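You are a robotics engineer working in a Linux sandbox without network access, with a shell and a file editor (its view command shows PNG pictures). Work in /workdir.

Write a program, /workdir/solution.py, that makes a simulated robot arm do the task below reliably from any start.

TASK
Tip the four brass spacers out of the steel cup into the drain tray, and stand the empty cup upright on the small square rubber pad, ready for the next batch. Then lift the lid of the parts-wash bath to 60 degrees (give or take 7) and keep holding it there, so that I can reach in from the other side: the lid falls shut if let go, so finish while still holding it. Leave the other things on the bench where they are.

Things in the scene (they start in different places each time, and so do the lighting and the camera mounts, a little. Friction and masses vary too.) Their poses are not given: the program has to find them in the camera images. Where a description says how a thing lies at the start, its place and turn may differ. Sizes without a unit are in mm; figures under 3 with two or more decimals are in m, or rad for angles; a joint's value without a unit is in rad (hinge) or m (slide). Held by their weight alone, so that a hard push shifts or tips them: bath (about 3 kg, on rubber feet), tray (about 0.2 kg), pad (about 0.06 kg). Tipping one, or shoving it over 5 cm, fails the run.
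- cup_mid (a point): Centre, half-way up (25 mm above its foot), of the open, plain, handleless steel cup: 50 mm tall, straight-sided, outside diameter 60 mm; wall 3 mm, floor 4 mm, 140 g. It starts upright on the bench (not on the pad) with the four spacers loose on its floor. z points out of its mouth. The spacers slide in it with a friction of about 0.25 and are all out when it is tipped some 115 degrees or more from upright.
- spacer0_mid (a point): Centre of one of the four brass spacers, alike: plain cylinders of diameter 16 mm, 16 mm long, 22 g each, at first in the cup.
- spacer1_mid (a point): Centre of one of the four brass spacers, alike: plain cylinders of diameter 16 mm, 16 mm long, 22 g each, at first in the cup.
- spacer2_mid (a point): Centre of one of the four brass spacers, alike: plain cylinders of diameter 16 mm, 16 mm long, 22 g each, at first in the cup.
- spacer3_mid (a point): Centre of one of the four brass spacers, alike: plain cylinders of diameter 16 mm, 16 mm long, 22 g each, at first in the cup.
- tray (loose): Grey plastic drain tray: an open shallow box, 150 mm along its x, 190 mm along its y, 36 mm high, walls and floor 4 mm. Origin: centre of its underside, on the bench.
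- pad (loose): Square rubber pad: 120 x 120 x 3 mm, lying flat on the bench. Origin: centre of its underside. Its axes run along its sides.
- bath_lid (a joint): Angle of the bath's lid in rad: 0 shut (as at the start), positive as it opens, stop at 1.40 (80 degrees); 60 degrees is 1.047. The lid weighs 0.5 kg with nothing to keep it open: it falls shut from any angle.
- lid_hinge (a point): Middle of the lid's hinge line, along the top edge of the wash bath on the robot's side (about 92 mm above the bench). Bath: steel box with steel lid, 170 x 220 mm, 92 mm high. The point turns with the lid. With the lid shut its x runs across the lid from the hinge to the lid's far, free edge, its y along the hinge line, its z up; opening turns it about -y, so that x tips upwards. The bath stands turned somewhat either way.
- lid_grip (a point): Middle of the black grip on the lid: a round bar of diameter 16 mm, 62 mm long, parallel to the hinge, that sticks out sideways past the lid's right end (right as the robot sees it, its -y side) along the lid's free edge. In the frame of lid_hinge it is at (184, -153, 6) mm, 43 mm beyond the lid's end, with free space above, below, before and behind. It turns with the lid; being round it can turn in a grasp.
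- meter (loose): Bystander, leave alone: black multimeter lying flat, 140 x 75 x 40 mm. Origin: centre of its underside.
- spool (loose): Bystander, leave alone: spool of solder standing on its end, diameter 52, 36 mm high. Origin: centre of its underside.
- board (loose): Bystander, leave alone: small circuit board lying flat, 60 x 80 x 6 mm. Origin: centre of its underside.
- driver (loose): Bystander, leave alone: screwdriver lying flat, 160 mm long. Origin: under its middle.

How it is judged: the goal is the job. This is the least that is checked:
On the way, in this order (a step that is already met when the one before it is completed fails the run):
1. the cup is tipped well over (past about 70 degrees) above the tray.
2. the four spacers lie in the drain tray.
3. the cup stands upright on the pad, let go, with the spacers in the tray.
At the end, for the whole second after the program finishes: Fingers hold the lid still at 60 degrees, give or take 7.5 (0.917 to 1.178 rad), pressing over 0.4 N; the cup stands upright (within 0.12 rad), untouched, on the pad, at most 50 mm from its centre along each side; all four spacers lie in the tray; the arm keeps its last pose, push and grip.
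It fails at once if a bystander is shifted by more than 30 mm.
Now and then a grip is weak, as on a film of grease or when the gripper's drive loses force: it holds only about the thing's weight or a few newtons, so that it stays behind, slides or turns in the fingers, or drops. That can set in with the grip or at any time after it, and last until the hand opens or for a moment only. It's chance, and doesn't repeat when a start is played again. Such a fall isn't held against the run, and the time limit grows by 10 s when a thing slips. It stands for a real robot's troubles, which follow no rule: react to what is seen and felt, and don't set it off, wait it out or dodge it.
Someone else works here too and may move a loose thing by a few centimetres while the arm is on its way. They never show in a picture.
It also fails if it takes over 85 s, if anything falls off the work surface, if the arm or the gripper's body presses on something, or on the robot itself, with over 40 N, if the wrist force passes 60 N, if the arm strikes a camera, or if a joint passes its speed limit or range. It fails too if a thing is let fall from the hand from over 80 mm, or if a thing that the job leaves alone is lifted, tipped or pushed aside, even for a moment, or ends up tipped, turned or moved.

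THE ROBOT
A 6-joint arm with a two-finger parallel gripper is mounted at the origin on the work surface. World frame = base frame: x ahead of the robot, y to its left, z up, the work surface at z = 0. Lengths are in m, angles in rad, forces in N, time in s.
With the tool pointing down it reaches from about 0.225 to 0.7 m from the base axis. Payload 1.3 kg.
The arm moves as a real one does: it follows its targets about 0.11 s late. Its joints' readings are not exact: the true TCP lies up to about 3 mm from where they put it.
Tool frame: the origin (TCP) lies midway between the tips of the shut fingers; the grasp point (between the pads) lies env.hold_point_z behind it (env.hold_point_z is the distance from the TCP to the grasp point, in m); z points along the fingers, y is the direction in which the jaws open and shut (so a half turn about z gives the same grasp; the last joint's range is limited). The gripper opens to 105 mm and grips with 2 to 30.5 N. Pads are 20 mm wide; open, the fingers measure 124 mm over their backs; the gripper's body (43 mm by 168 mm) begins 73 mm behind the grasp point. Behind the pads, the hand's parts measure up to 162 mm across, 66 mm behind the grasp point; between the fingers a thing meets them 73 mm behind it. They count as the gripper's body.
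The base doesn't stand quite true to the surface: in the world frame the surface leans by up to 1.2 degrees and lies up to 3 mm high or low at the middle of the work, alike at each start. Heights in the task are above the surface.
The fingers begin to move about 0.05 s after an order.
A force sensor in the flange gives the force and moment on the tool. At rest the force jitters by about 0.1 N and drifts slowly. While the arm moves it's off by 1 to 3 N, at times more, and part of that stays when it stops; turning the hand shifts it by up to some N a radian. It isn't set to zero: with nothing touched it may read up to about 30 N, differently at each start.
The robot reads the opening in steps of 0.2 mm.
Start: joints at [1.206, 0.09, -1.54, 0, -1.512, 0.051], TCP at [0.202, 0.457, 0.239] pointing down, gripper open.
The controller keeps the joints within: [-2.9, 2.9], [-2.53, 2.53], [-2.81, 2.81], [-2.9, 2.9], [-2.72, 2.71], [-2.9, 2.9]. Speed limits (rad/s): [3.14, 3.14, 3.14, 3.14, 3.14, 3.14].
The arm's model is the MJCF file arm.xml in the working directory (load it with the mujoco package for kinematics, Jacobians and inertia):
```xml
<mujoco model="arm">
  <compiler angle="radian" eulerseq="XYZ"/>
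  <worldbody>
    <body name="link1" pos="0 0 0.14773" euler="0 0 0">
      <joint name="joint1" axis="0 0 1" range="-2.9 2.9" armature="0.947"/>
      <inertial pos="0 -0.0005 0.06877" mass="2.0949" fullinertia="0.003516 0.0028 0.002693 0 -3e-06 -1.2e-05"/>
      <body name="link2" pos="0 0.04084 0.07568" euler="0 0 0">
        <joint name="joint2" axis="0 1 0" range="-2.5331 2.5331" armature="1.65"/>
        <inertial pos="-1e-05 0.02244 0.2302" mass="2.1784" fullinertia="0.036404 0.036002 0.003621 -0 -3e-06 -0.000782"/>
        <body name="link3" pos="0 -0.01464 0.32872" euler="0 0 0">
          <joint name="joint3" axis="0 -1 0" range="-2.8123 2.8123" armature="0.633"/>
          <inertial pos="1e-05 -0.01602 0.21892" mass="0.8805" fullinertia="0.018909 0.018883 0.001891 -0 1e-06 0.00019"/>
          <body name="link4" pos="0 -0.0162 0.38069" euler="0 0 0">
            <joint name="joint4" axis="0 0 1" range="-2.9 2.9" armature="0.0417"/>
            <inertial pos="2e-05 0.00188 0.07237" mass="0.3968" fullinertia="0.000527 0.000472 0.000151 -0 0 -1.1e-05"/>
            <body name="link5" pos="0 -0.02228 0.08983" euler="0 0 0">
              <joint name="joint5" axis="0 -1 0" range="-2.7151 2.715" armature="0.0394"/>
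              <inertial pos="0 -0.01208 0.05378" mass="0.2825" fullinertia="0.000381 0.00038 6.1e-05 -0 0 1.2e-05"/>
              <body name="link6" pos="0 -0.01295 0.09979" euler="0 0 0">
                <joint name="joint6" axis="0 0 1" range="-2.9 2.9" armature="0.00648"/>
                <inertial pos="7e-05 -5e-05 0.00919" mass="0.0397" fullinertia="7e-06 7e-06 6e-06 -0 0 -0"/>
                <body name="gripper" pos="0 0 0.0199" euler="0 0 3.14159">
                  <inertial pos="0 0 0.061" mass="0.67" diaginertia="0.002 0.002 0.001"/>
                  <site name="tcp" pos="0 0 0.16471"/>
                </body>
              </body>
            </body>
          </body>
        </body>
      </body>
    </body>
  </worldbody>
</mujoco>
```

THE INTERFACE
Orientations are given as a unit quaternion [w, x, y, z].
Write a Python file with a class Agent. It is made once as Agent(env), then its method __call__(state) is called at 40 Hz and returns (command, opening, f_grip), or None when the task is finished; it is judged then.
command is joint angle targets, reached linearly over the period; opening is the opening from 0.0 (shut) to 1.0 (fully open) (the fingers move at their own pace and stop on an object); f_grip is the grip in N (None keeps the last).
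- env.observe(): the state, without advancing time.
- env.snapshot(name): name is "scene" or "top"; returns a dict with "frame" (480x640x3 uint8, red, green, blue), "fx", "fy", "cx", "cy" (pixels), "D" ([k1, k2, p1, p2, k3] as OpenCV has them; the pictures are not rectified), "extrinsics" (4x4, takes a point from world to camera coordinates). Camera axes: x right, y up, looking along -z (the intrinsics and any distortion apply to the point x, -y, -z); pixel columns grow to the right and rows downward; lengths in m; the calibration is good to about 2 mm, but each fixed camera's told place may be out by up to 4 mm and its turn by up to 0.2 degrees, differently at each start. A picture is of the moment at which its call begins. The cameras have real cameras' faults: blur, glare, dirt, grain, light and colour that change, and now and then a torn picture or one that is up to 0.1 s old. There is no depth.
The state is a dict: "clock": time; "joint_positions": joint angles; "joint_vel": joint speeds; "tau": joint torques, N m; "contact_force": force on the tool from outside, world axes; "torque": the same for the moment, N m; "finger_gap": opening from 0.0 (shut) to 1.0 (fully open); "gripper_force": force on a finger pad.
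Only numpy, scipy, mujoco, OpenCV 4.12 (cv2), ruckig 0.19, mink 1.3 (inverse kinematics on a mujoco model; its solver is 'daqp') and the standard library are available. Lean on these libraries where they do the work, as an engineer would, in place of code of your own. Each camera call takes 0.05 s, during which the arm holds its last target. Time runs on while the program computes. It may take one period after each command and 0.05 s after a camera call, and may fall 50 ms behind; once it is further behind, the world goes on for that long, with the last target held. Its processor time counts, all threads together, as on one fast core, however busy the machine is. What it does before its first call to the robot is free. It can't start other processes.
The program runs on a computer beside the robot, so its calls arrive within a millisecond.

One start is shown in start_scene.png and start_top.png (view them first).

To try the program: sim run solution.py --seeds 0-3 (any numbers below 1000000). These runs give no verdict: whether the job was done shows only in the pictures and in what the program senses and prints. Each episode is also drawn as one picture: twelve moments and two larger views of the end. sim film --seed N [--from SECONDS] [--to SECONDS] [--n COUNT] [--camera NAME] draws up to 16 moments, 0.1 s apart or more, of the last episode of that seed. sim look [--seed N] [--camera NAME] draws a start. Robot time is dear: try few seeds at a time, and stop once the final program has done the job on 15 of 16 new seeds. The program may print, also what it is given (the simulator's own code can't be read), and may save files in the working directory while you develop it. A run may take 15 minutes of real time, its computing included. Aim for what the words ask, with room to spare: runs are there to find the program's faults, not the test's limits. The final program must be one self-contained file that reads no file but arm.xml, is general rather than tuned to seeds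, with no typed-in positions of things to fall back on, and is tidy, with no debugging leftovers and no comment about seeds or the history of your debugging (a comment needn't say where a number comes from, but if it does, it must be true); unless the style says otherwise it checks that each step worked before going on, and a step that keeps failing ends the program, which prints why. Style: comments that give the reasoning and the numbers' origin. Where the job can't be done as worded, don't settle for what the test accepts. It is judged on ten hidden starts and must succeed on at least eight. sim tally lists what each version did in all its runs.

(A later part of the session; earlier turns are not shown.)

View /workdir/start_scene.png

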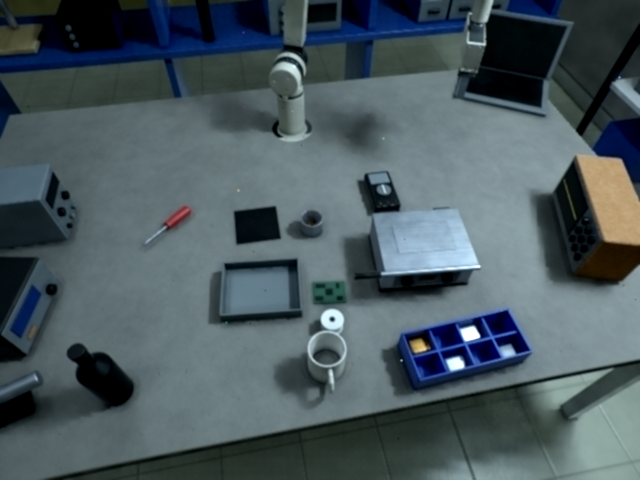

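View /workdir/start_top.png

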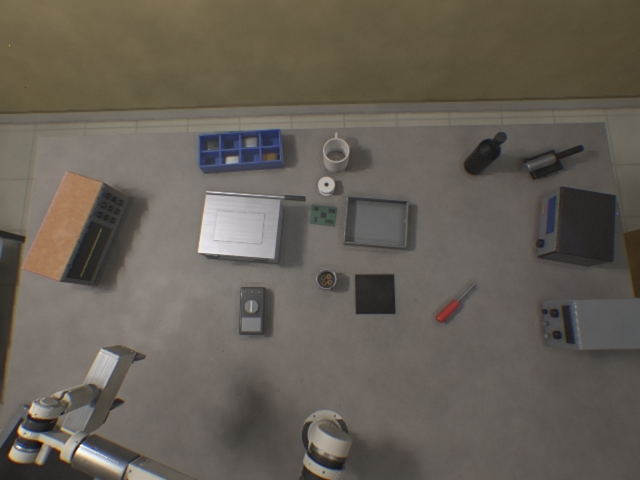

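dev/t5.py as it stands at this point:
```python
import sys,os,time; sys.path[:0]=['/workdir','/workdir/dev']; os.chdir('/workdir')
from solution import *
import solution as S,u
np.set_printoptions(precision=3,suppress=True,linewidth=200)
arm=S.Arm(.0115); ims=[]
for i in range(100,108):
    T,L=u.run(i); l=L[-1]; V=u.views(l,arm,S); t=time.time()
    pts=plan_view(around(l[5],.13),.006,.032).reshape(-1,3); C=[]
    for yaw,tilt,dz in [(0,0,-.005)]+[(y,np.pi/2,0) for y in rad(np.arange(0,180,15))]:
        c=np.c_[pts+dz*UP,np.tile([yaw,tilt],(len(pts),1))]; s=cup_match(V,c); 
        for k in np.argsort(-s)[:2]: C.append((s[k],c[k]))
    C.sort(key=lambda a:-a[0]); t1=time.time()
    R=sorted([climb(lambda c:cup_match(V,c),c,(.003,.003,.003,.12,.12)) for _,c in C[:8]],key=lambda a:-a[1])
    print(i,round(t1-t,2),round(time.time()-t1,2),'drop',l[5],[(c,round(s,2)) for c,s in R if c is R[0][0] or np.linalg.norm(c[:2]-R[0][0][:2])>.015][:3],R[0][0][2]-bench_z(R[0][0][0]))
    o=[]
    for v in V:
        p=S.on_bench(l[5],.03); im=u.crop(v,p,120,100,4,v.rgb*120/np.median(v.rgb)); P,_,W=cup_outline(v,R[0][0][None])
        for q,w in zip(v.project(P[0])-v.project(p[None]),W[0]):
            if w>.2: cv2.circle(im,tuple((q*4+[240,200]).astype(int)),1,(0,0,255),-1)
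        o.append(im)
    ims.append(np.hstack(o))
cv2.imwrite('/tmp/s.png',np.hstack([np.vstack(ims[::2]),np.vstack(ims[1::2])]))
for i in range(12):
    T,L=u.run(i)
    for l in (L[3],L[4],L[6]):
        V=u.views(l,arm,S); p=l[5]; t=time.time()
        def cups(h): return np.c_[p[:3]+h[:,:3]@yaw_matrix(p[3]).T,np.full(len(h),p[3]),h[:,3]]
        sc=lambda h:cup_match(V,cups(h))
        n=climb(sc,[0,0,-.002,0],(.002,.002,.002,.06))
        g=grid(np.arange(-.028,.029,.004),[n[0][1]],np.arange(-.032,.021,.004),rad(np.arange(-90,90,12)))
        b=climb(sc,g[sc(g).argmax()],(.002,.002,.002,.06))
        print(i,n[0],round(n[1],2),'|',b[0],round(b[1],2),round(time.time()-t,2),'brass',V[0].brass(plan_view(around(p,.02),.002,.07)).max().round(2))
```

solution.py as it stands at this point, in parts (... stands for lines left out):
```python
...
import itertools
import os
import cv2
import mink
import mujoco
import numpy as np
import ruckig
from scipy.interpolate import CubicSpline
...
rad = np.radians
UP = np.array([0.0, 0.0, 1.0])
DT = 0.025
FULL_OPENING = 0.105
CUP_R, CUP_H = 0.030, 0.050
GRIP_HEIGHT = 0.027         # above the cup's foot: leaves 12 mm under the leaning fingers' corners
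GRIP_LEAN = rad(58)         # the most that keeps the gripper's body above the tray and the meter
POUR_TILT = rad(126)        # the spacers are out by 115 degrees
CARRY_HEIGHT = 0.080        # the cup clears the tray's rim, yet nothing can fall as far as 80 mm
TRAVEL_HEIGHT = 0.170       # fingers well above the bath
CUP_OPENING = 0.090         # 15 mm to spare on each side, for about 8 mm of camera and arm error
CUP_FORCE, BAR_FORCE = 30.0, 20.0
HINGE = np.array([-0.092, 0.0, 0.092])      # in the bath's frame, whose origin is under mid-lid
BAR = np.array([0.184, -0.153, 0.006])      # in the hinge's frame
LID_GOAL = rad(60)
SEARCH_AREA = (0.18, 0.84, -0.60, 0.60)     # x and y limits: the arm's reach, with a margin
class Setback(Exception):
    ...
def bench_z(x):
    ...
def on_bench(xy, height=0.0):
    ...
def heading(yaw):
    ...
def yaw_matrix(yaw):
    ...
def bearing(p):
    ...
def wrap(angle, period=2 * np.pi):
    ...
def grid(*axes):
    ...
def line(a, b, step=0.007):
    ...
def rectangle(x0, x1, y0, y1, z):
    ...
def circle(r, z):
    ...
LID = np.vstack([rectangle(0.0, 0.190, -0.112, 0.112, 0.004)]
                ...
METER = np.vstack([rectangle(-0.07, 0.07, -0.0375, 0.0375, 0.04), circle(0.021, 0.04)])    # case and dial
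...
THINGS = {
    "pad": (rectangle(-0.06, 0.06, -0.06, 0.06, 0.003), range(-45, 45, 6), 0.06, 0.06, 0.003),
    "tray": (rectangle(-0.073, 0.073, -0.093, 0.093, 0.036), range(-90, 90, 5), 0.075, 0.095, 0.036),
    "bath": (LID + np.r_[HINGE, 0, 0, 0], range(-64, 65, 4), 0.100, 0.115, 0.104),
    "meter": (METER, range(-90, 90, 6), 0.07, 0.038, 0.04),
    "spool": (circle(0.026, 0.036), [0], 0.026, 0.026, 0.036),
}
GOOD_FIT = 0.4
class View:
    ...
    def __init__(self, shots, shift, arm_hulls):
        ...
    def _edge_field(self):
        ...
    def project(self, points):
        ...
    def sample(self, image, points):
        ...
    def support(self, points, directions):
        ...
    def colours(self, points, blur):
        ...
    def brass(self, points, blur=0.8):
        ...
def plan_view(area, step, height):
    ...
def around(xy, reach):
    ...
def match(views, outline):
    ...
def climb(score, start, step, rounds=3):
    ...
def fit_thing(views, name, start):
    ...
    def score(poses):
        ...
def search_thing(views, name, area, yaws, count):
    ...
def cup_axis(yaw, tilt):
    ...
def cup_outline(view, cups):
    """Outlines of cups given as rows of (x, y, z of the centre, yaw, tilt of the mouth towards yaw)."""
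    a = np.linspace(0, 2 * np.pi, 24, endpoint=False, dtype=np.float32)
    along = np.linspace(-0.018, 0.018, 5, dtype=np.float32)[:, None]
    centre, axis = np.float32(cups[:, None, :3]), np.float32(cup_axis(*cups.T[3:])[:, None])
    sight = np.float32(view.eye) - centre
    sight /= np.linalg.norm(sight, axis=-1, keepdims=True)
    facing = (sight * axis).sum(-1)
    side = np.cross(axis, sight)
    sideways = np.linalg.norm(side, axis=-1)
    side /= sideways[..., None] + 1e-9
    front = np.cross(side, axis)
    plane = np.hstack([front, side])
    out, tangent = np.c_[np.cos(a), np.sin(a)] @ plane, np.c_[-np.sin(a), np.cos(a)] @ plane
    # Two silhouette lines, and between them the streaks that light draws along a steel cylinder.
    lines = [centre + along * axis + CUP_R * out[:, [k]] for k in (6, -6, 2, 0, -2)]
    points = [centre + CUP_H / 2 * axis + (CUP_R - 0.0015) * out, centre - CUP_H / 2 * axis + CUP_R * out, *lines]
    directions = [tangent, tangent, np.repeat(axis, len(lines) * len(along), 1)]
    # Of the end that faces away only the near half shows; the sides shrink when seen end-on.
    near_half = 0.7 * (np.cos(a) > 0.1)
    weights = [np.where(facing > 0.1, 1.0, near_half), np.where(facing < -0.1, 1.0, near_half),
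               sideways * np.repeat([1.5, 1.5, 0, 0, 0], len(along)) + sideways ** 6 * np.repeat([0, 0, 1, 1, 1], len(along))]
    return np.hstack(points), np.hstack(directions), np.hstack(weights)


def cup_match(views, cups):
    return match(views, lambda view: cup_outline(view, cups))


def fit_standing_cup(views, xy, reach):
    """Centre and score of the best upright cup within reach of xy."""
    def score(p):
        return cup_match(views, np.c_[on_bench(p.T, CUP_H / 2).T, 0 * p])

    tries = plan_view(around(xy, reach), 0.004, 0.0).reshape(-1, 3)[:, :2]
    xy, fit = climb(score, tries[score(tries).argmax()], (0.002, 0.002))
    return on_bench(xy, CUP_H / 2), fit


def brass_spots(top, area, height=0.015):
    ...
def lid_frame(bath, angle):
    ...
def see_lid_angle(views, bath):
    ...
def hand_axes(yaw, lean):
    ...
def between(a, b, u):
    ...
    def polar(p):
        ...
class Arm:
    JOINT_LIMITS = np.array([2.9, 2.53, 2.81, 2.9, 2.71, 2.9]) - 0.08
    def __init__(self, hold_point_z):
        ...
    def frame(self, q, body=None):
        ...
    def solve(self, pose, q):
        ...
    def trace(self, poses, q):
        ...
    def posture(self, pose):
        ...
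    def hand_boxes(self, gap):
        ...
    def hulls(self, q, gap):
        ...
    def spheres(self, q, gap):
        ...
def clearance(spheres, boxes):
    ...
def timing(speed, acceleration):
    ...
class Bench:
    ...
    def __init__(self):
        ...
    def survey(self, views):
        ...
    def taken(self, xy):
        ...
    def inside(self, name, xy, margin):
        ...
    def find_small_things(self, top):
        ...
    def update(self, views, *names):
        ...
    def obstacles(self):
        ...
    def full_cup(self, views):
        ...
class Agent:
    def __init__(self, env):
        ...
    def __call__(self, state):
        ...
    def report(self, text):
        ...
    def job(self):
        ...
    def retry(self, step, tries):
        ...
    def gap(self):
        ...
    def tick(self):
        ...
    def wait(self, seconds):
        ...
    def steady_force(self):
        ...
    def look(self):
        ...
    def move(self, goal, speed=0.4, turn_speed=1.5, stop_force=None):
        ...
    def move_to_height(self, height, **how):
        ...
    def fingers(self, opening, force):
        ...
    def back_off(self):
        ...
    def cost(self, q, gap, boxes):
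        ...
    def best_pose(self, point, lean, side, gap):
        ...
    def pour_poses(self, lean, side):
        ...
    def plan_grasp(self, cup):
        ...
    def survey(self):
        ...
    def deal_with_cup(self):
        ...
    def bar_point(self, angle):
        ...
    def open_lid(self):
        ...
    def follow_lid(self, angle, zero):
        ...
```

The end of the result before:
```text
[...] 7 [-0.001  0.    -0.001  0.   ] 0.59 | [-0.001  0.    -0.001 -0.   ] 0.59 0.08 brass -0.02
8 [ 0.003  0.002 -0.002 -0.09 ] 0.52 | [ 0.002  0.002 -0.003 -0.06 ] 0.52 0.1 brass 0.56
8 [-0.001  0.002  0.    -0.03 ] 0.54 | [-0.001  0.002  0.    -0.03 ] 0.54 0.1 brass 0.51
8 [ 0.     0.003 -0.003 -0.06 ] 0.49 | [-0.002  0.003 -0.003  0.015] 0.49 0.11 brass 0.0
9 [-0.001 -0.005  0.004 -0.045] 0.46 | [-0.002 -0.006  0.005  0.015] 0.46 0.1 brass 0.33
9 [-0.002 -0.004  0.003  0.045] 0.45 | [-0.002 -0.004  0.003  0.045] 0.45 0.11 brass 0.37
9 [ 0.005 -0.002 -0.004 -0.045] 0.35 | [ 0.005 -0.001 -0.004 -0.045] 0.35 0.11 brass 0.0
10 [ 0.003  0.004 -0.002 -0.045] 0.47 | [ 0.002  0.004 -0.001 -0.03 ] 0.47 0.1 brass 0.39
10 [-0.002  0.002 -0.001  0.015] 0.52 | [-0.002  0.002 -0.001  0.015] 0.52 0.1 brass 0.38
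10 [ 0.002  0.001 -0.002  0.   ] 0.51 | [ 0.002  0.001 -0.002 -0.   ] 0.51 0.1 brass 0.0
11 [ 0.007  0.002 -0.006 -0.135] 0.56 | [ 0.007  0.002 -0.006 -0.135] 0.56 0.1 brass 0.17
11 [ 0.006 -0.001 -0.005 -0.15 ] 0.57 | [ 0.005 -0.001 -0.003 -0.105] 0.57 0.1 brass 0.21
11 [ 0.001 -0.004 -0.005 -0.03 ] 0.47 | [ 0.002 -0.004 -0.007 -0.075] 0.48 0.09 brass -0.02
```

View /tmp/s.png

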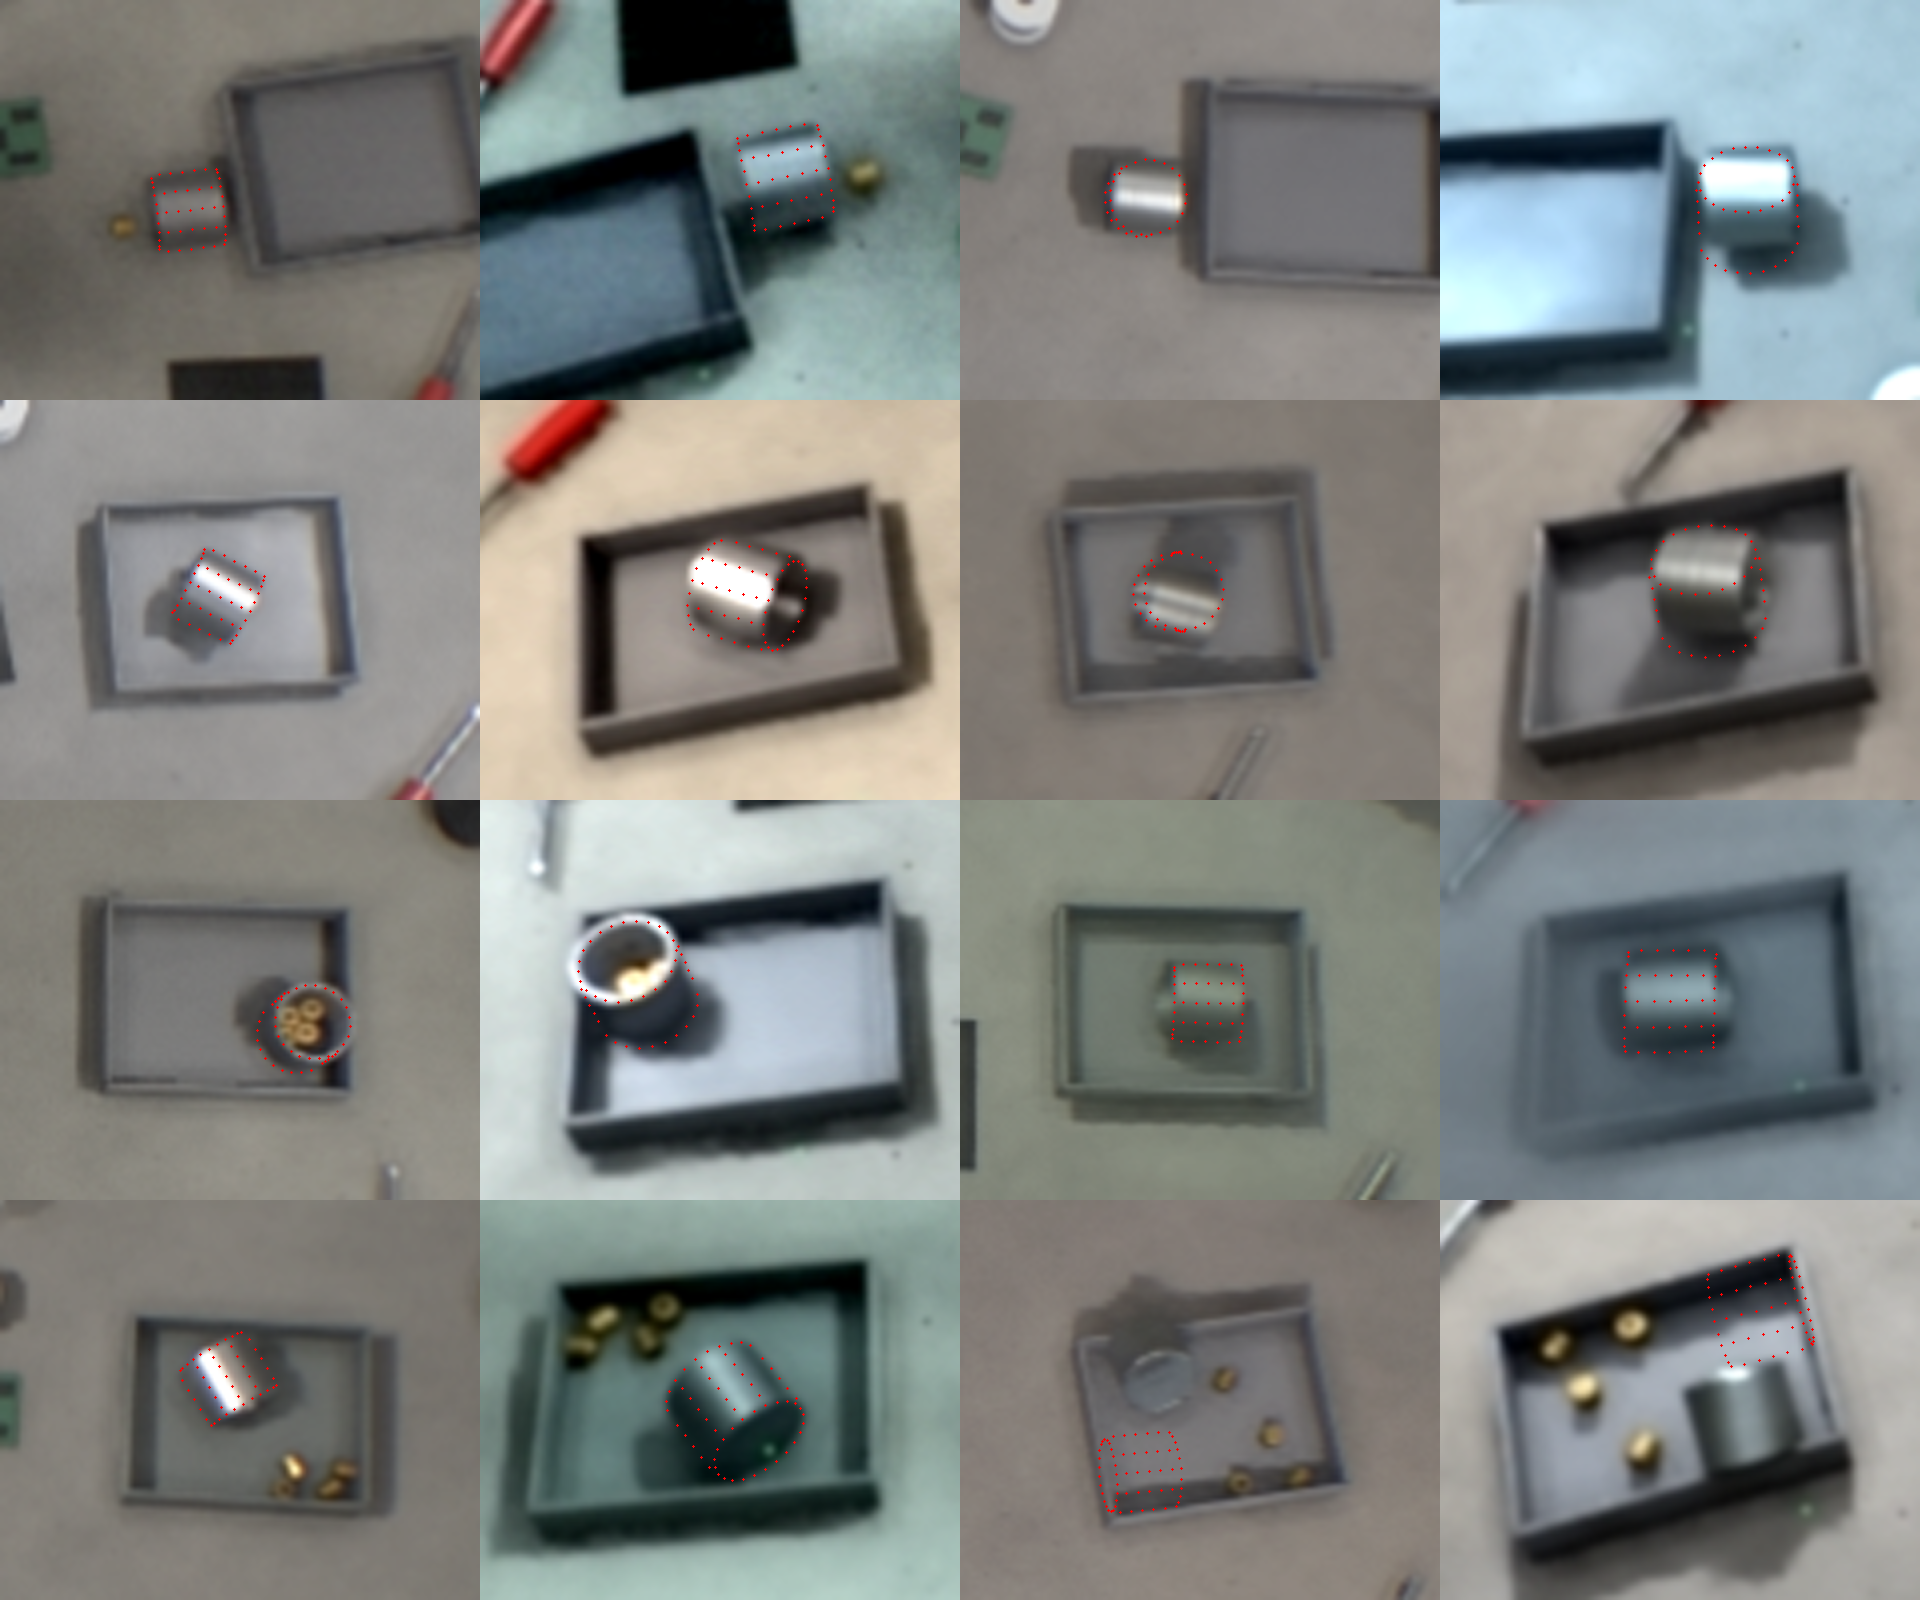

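```bash
cd /workdir; python - <<'E'
s=open('solution.py').read()
s=s.replace('''    # Two silhouette lines, and between them the streaks that light draws along a steel cylinder.
    lines = [centre + along * axis + CUP_R * out[:, [k]] for k in (6, -6, 2, 0, -2)]
''','''    lines = [centre + along * axis + CUP_R * side, centre + along * axis - CUP_R * side]
''')
s=s.replace("sideways * np.repeat([1.5, 1.5, 0, 0, 0], len(along)) + sideways ** 6 * np.repeat([0, 0, 1, 1, 1], len(along))]","np.repeat(1.5 * sideways, len(lines) * len(along), 1)]")
s=s.replace('''def fit_standing_cup''','''def cup_streaks(views, cups):
    """Support for the streaks that light draws along a steel cylinder: they tell lying from standing."""
    across, along = grid(np.linspace(-0.8, 0.8, 7), [-0.014, 0.0, 0.014]).T[..., None]
    centre, axis = cups[:, None, :3], cup_axis(*cups.T[3:])[:, None]
    total = 0.0
    for view in views:
        side = np.cross(axis, view.eye - centre) / np.linalg.norm(view.eye - centre, axis=-1, keepdims=True)
        sideways = np.linalg.norm(side, axis=-1, keepdims=True)
        out = (across * side + np.sqrt(1 - across ** 2) * np.cross(side, axis)) / (sideways + 1e-9)
        total = total + (view.support(centre + along * axis + CUP_R * out, axis)[0] * sideways[..., 0] ** 2).mean(1)
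    return total / len(views)


def cup_depth(tilt):
    """How far a tilted cup's lowest point is below its centre."""
    return CUP_H / 2 * np.abs(np.cos(tilt)) + CUP_R * np.abs(np.sin(tilt))


def fit_standing_cup''')
open('solution.py','w').write(s)
E
cat > dev/t5.py <<'E'
import sys,os,time; sys.path[:0]=['/workdir','/workdir/dev']; os.chdir('/workdir')
from solution import *
import solution as S,u
np.set_printoptions(precision=3,suppress=True,linewidth=200)
arm=S.Arm(.0115); ims=[]; W=float(sys.argv[1])
for i,k in [(i,-1) for i in range(100,108)]+[(i,-2) for i in range(0,12)]+[(i,0) for i in range(100,108)]:
    T,L=u.run(i); l=L[k]; V=u.views(l,arm,S); t=time.time()
    near=l[5] if k==-1 else l[6]['pad'] if k==-2 else L[2][5]
    if k==0: V=u.views(L[1],arm,S)
    def cups(h): return np.c_[h[:,:2],bench_z(h[:,0])+.002+cup_depth(h[:,3]),h[:,2:]]
    def sc(h):
        c=cups(h); return cup_match(V,c)+W*cup_streaks(V,c)-.5*np.linalg.norm(h[:,:2]-near[:2],axis=1)
    pts=plan_view(around(near,.12),.008,0).reshape(-1,3)[:,:2]; C=[]
    for yaw,tilt in [(0,0)]+[(y,np.pi/2) for y in rad(np.arange(0,180,15))]+[(y,np.pi/4) for y in rad(np.arange(0,360,45))]:
        c=np.c_[pts,np.tile([yaw,tilt],(len(pts),1))]; s=sc(c); 
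        C.append((s.max()+(tilt==0),c[s.argmax()]))
    C.sort(key=lambda a:-a[0]); t1=time.time()
    R=sorted([climb(sc,c,(.003,.003,.12,.12 if .1<c[3]<1.5 else 0)) for _,c in C[:8]],key=lambda a:-a[1])
    print(i,k,round(t1-t,2),round(time.time()-t1,2),[(c,round(s,2)) for c,s in R if c is R[0][0] or np.linalg.norm(c[:2]-R[0][0][:2])>.015 or abs(c[3]-R[0][0][3])>.4][:3])
    o=[]
    for v in V:
        p=S.on_bench(l[5],.03); im=u.crop(v,p,120,100,4,v.rgb*120/np.median(v.rgb)); P,_,Ww=cup_outline(v,cups(R[0][0][None]))
        for q,w in zip(v.project(P[0])-v.project(p[None]),Ww[0]):
            if w>.2: cv2.circle(im,tuple((q*4+[240,200]).astype(int)),1,(0,0,255),-1)
        o.append(im)
    if k==-1: ims.append(np.hstack(o))
cv2.imwrite('/tmp/s.png',np.hstack([np.vstack(ims[::2]),np.vstack(ims[1::2])]))
E
python dev/t5.py 0.7
```

View /tmp/s.png

```text
100 -1 0.48 0.22 [(array([ 0.547, -0.192,  4.802,  1.505]), 0.69), (array([ 0.546, -0.19 ,  0.695, -0.025]), 0.32), (array([ 0.545, -0.191,  0.   ,  0.   ]), 0.32)]
101 -1 0.46 0.19 [(array([ 0.614, -0.212,  4.652,  1.475]), 0.73), (array([ 0.615, -0.211,  0.   ,  0.   ]), 0.37), (array([ 0.616, -0.211,  2.992,  0.725]), 0.33)]
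102 -1 0.45 0.2 [(array([ 0.536, -0.304,  4.227,  1.535]), 0.67), (array([ 0.493, -0.246,  1.541,  1.571]), 0.39), (array([ 0.531, -0.301,  5.828,  0.395]), 0.35)]
103 -1 0.34 0.09 [(array([ 0.582, -0.386,  1.361,  1.571]), 0.58), (array([ 0.551, -0.391,  4.622,  1.205]), 0.57), (array([ 0.627, -0.47 ,  0.03 ,  1.571]), 0.3)]
104 -1 0.23 0.09 [(array([ 0.591, -0.343,  0.845,  0.035]), 0.51), (array([ 0.59 , -0.341,  1.734,  1.571]), 0.4), (array([ 0.577, -0.214,  1.541,  1.571]), 0.4)]
105 -1 0.23 0.1 [(array([ 0.64 , -0.336,  4.712,  1.385]), 0.66), (array([ 0.622, -0.329, -0.36 ,  0.305]), 0.35), (array([ 0.632, -0.333,  0.   ,  0.   ]), 0.28)]
106 -1 0.23 0.09 [(array([ 0.675, -0.274,  0.51 ,  1.571]), 0.62), (array([ 0.642, -0.242,  3.172,  0.875]), 0.36), (array([ 0.617, -0.24 ,  1.429,  1.571]), 0.33)]
107 -1 0.23 0.11 [(array([ 0.648, -0.291,  3.292,  0.845]), 0.53), (array([ 0.564, -0.281,  1.639,  1.571]), 0.46), (array([ 0.564, -0.281,  1.631,  1.571]), 0.46)]
0 -2 0.24 0.13 [(array([ 0.457, -0.293,  1.055,  0.065]), 0.52), (array([ 0.455, -0.295,  1.661,  1.571]), 0.44), (array([ 0.455, -0.295,  1.653,  1.571]), 0.44)]
1 -2 0.22 0.13 [(array([0.516, 0.077, 5.168, 0.065]), 0.62), (array([0.516, 0.074, 1.353, 1.571]), 0.48), (array([0.516, 0.074, 1.361, 1.571]), 0.48)]
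2 -2 0.23 0.1 [(array([ 0.439, -0.338,  1.211,  0.245]), 0.48), (array([ 0.44 , -0.347,  4.952,  1.115]), 0.39), (array([ 0.432, -0.344,  0.905,  0.725]), 0.39)]
3 -2 0.24 0.09 [(array([ 0.439, -0.272,  0.   ,  0.   ]), 0.52), (array([ 0.437, -0.273,  1.879,  1.571]), 0.44), (array([ 0.437, -0.272,  1.871,  1.571]), 0.44)]
4 -2 0.24 0.12 [(array([0.419, 0.071, 5.888, 0.035]), 0.59), (array([0.418, 0.07 , 1.257, 1.571]), 0.52), (array([0.418, 0.07 , 1.263, 1.571]), 0.52)]
5 -2 0.23 0.11 [(array([ 0.314, -0.314,  0.9  ,  0.155]), 0.49), (array([ 0.312, -0.316,  2.266,  1.571]), 0.38), (array([ 0.312, -0.316,  2.274,  1.571]), 0.38)]
6 -2 0.23 0.09 [(array([ 0.435, -0.138,  0.18 ,  0.125]), 0.6), (array([ 0.438, -0.136,  1.451,  1.571]), 0.57), (array([ 0.438, -0.136,  1.459,  1.571]), 0.57)]
7 -2 0.23 0.14 [(array([ 0.572, -0.012,  3.447,  0.065]), 0.61), (array([ 0.57 , -0.013,  1.467,  1.571]), 0.48), (array([ 0.57 , -0.013,  1.473,  1.571]), 0.48)]
8 -2 0.24 0.09 [(array([ 0.385, -0.29 ,  0.785,  0.245]), 0.53), (array([ 0.385, -0.288,  1.824,  1.571]), 0.43), (array([ 0.385, -0.288,  1.803,  1.571]), 0.43)]
9 -2 0.24 0.09 [(array([ 0.48 , -0.346,  0.   ,  0.   ]), 0.44), (array([ 0.478, -0.34 ,  1.803,  1.571]), 0.39), (array([ 0.478, -0.34 ,  1.811,  1.571]), 0.39)]
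10 -2 0.25 0.1 [(array([ 0.578, -0.112,  0.03 , -0.025]), 0.6), (array([ 0.579, -0.113,  1.623,  1.571]), 0.44), (array([ 0.579, -0.113,  1.614,  1.571]), 0.44)]
11 -2 0.24 0.11 [(array([0.562, 0.022, 0.   , 0.   ]), 0.58), (array([0.561, 0.02 , 1.437, 1.571]), 0.51), (array([0.561, 0.02 , 1.429, 1.571]), 0.51)]
100 0 0.27 0.09 [(array([ 0.483, -0.128,  0.   ,  0.   ]), 0.52), (array([ 0.482, -0.126,  1.399,  1.571]), 0.45), (array([ 0.482, -0.125,  1.437,  1.571]), 0.45)]
101 0 0.26 0.08 [(array([ 0.578, -0.139,  0.   ,  0.   ]), 0.52), (array([ 0.577, -0.139,  1.503,  1.571]), 0.42), (array([ 0.577, -0.139,  1.494,  1.571]), 0.42)]
102 0 0.27 0.08 [(array([ 0.402, -0.248,  0.   ,  0.   ]), 0.55), (array([ 0.402, -0.244,  1.549,  1.571]), 0.43), (array([ 0.402, -0.244,  1.563,  1.571]), 0.43)]
103 0 0.27 0.08 [(array([ 0.401, -0.205,  0.   ,  0.   ]), 0.46), (array([ 0.399, -0.203,  1.527,  1.571]), 0.41), (array([ 0.401, -0.203,  1.385,  1.571]), 0.41)]
104 0 0.27 0.08 [(array([ 0.617, -0.057,  0.   ,  0.   ]), 0.51), (array([ 0.616, -0.057,  1.369,  1.571]), 0.45), (array([ 0.616, -0.057,  1.347,  1.571]), 0.45)]
105 0 0.27 0.08 [(array([ 0.432, -0.256,  0.   ,  0.   ]), 0.57), (array([ 0.432, -0.254,  1.571,  1.571]), 0.45), (array([ 0.432, -0.255,  1.563,  1.571]), 0.44)]
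106 0 0.27 0.08 [(array([ 0.558, -0.12 ,  0.   ,  0.   ]), 0.57), (array([ 0.557, -0.119,  1.353,  1.571]), 0.47), (array([ 0.557, -0.119,  1.347,  1.571]), 0.47)]
107 0 0.26 0.12 [(array([ 0.539, -0.025,  1.533,  1.571]), 0.58), (array([ 0.538, -0.023,  0.   ,  0.   ]), 0.55), (array([ 0.537, -0.023,  6.008,  0.005]), 0.55)]
```

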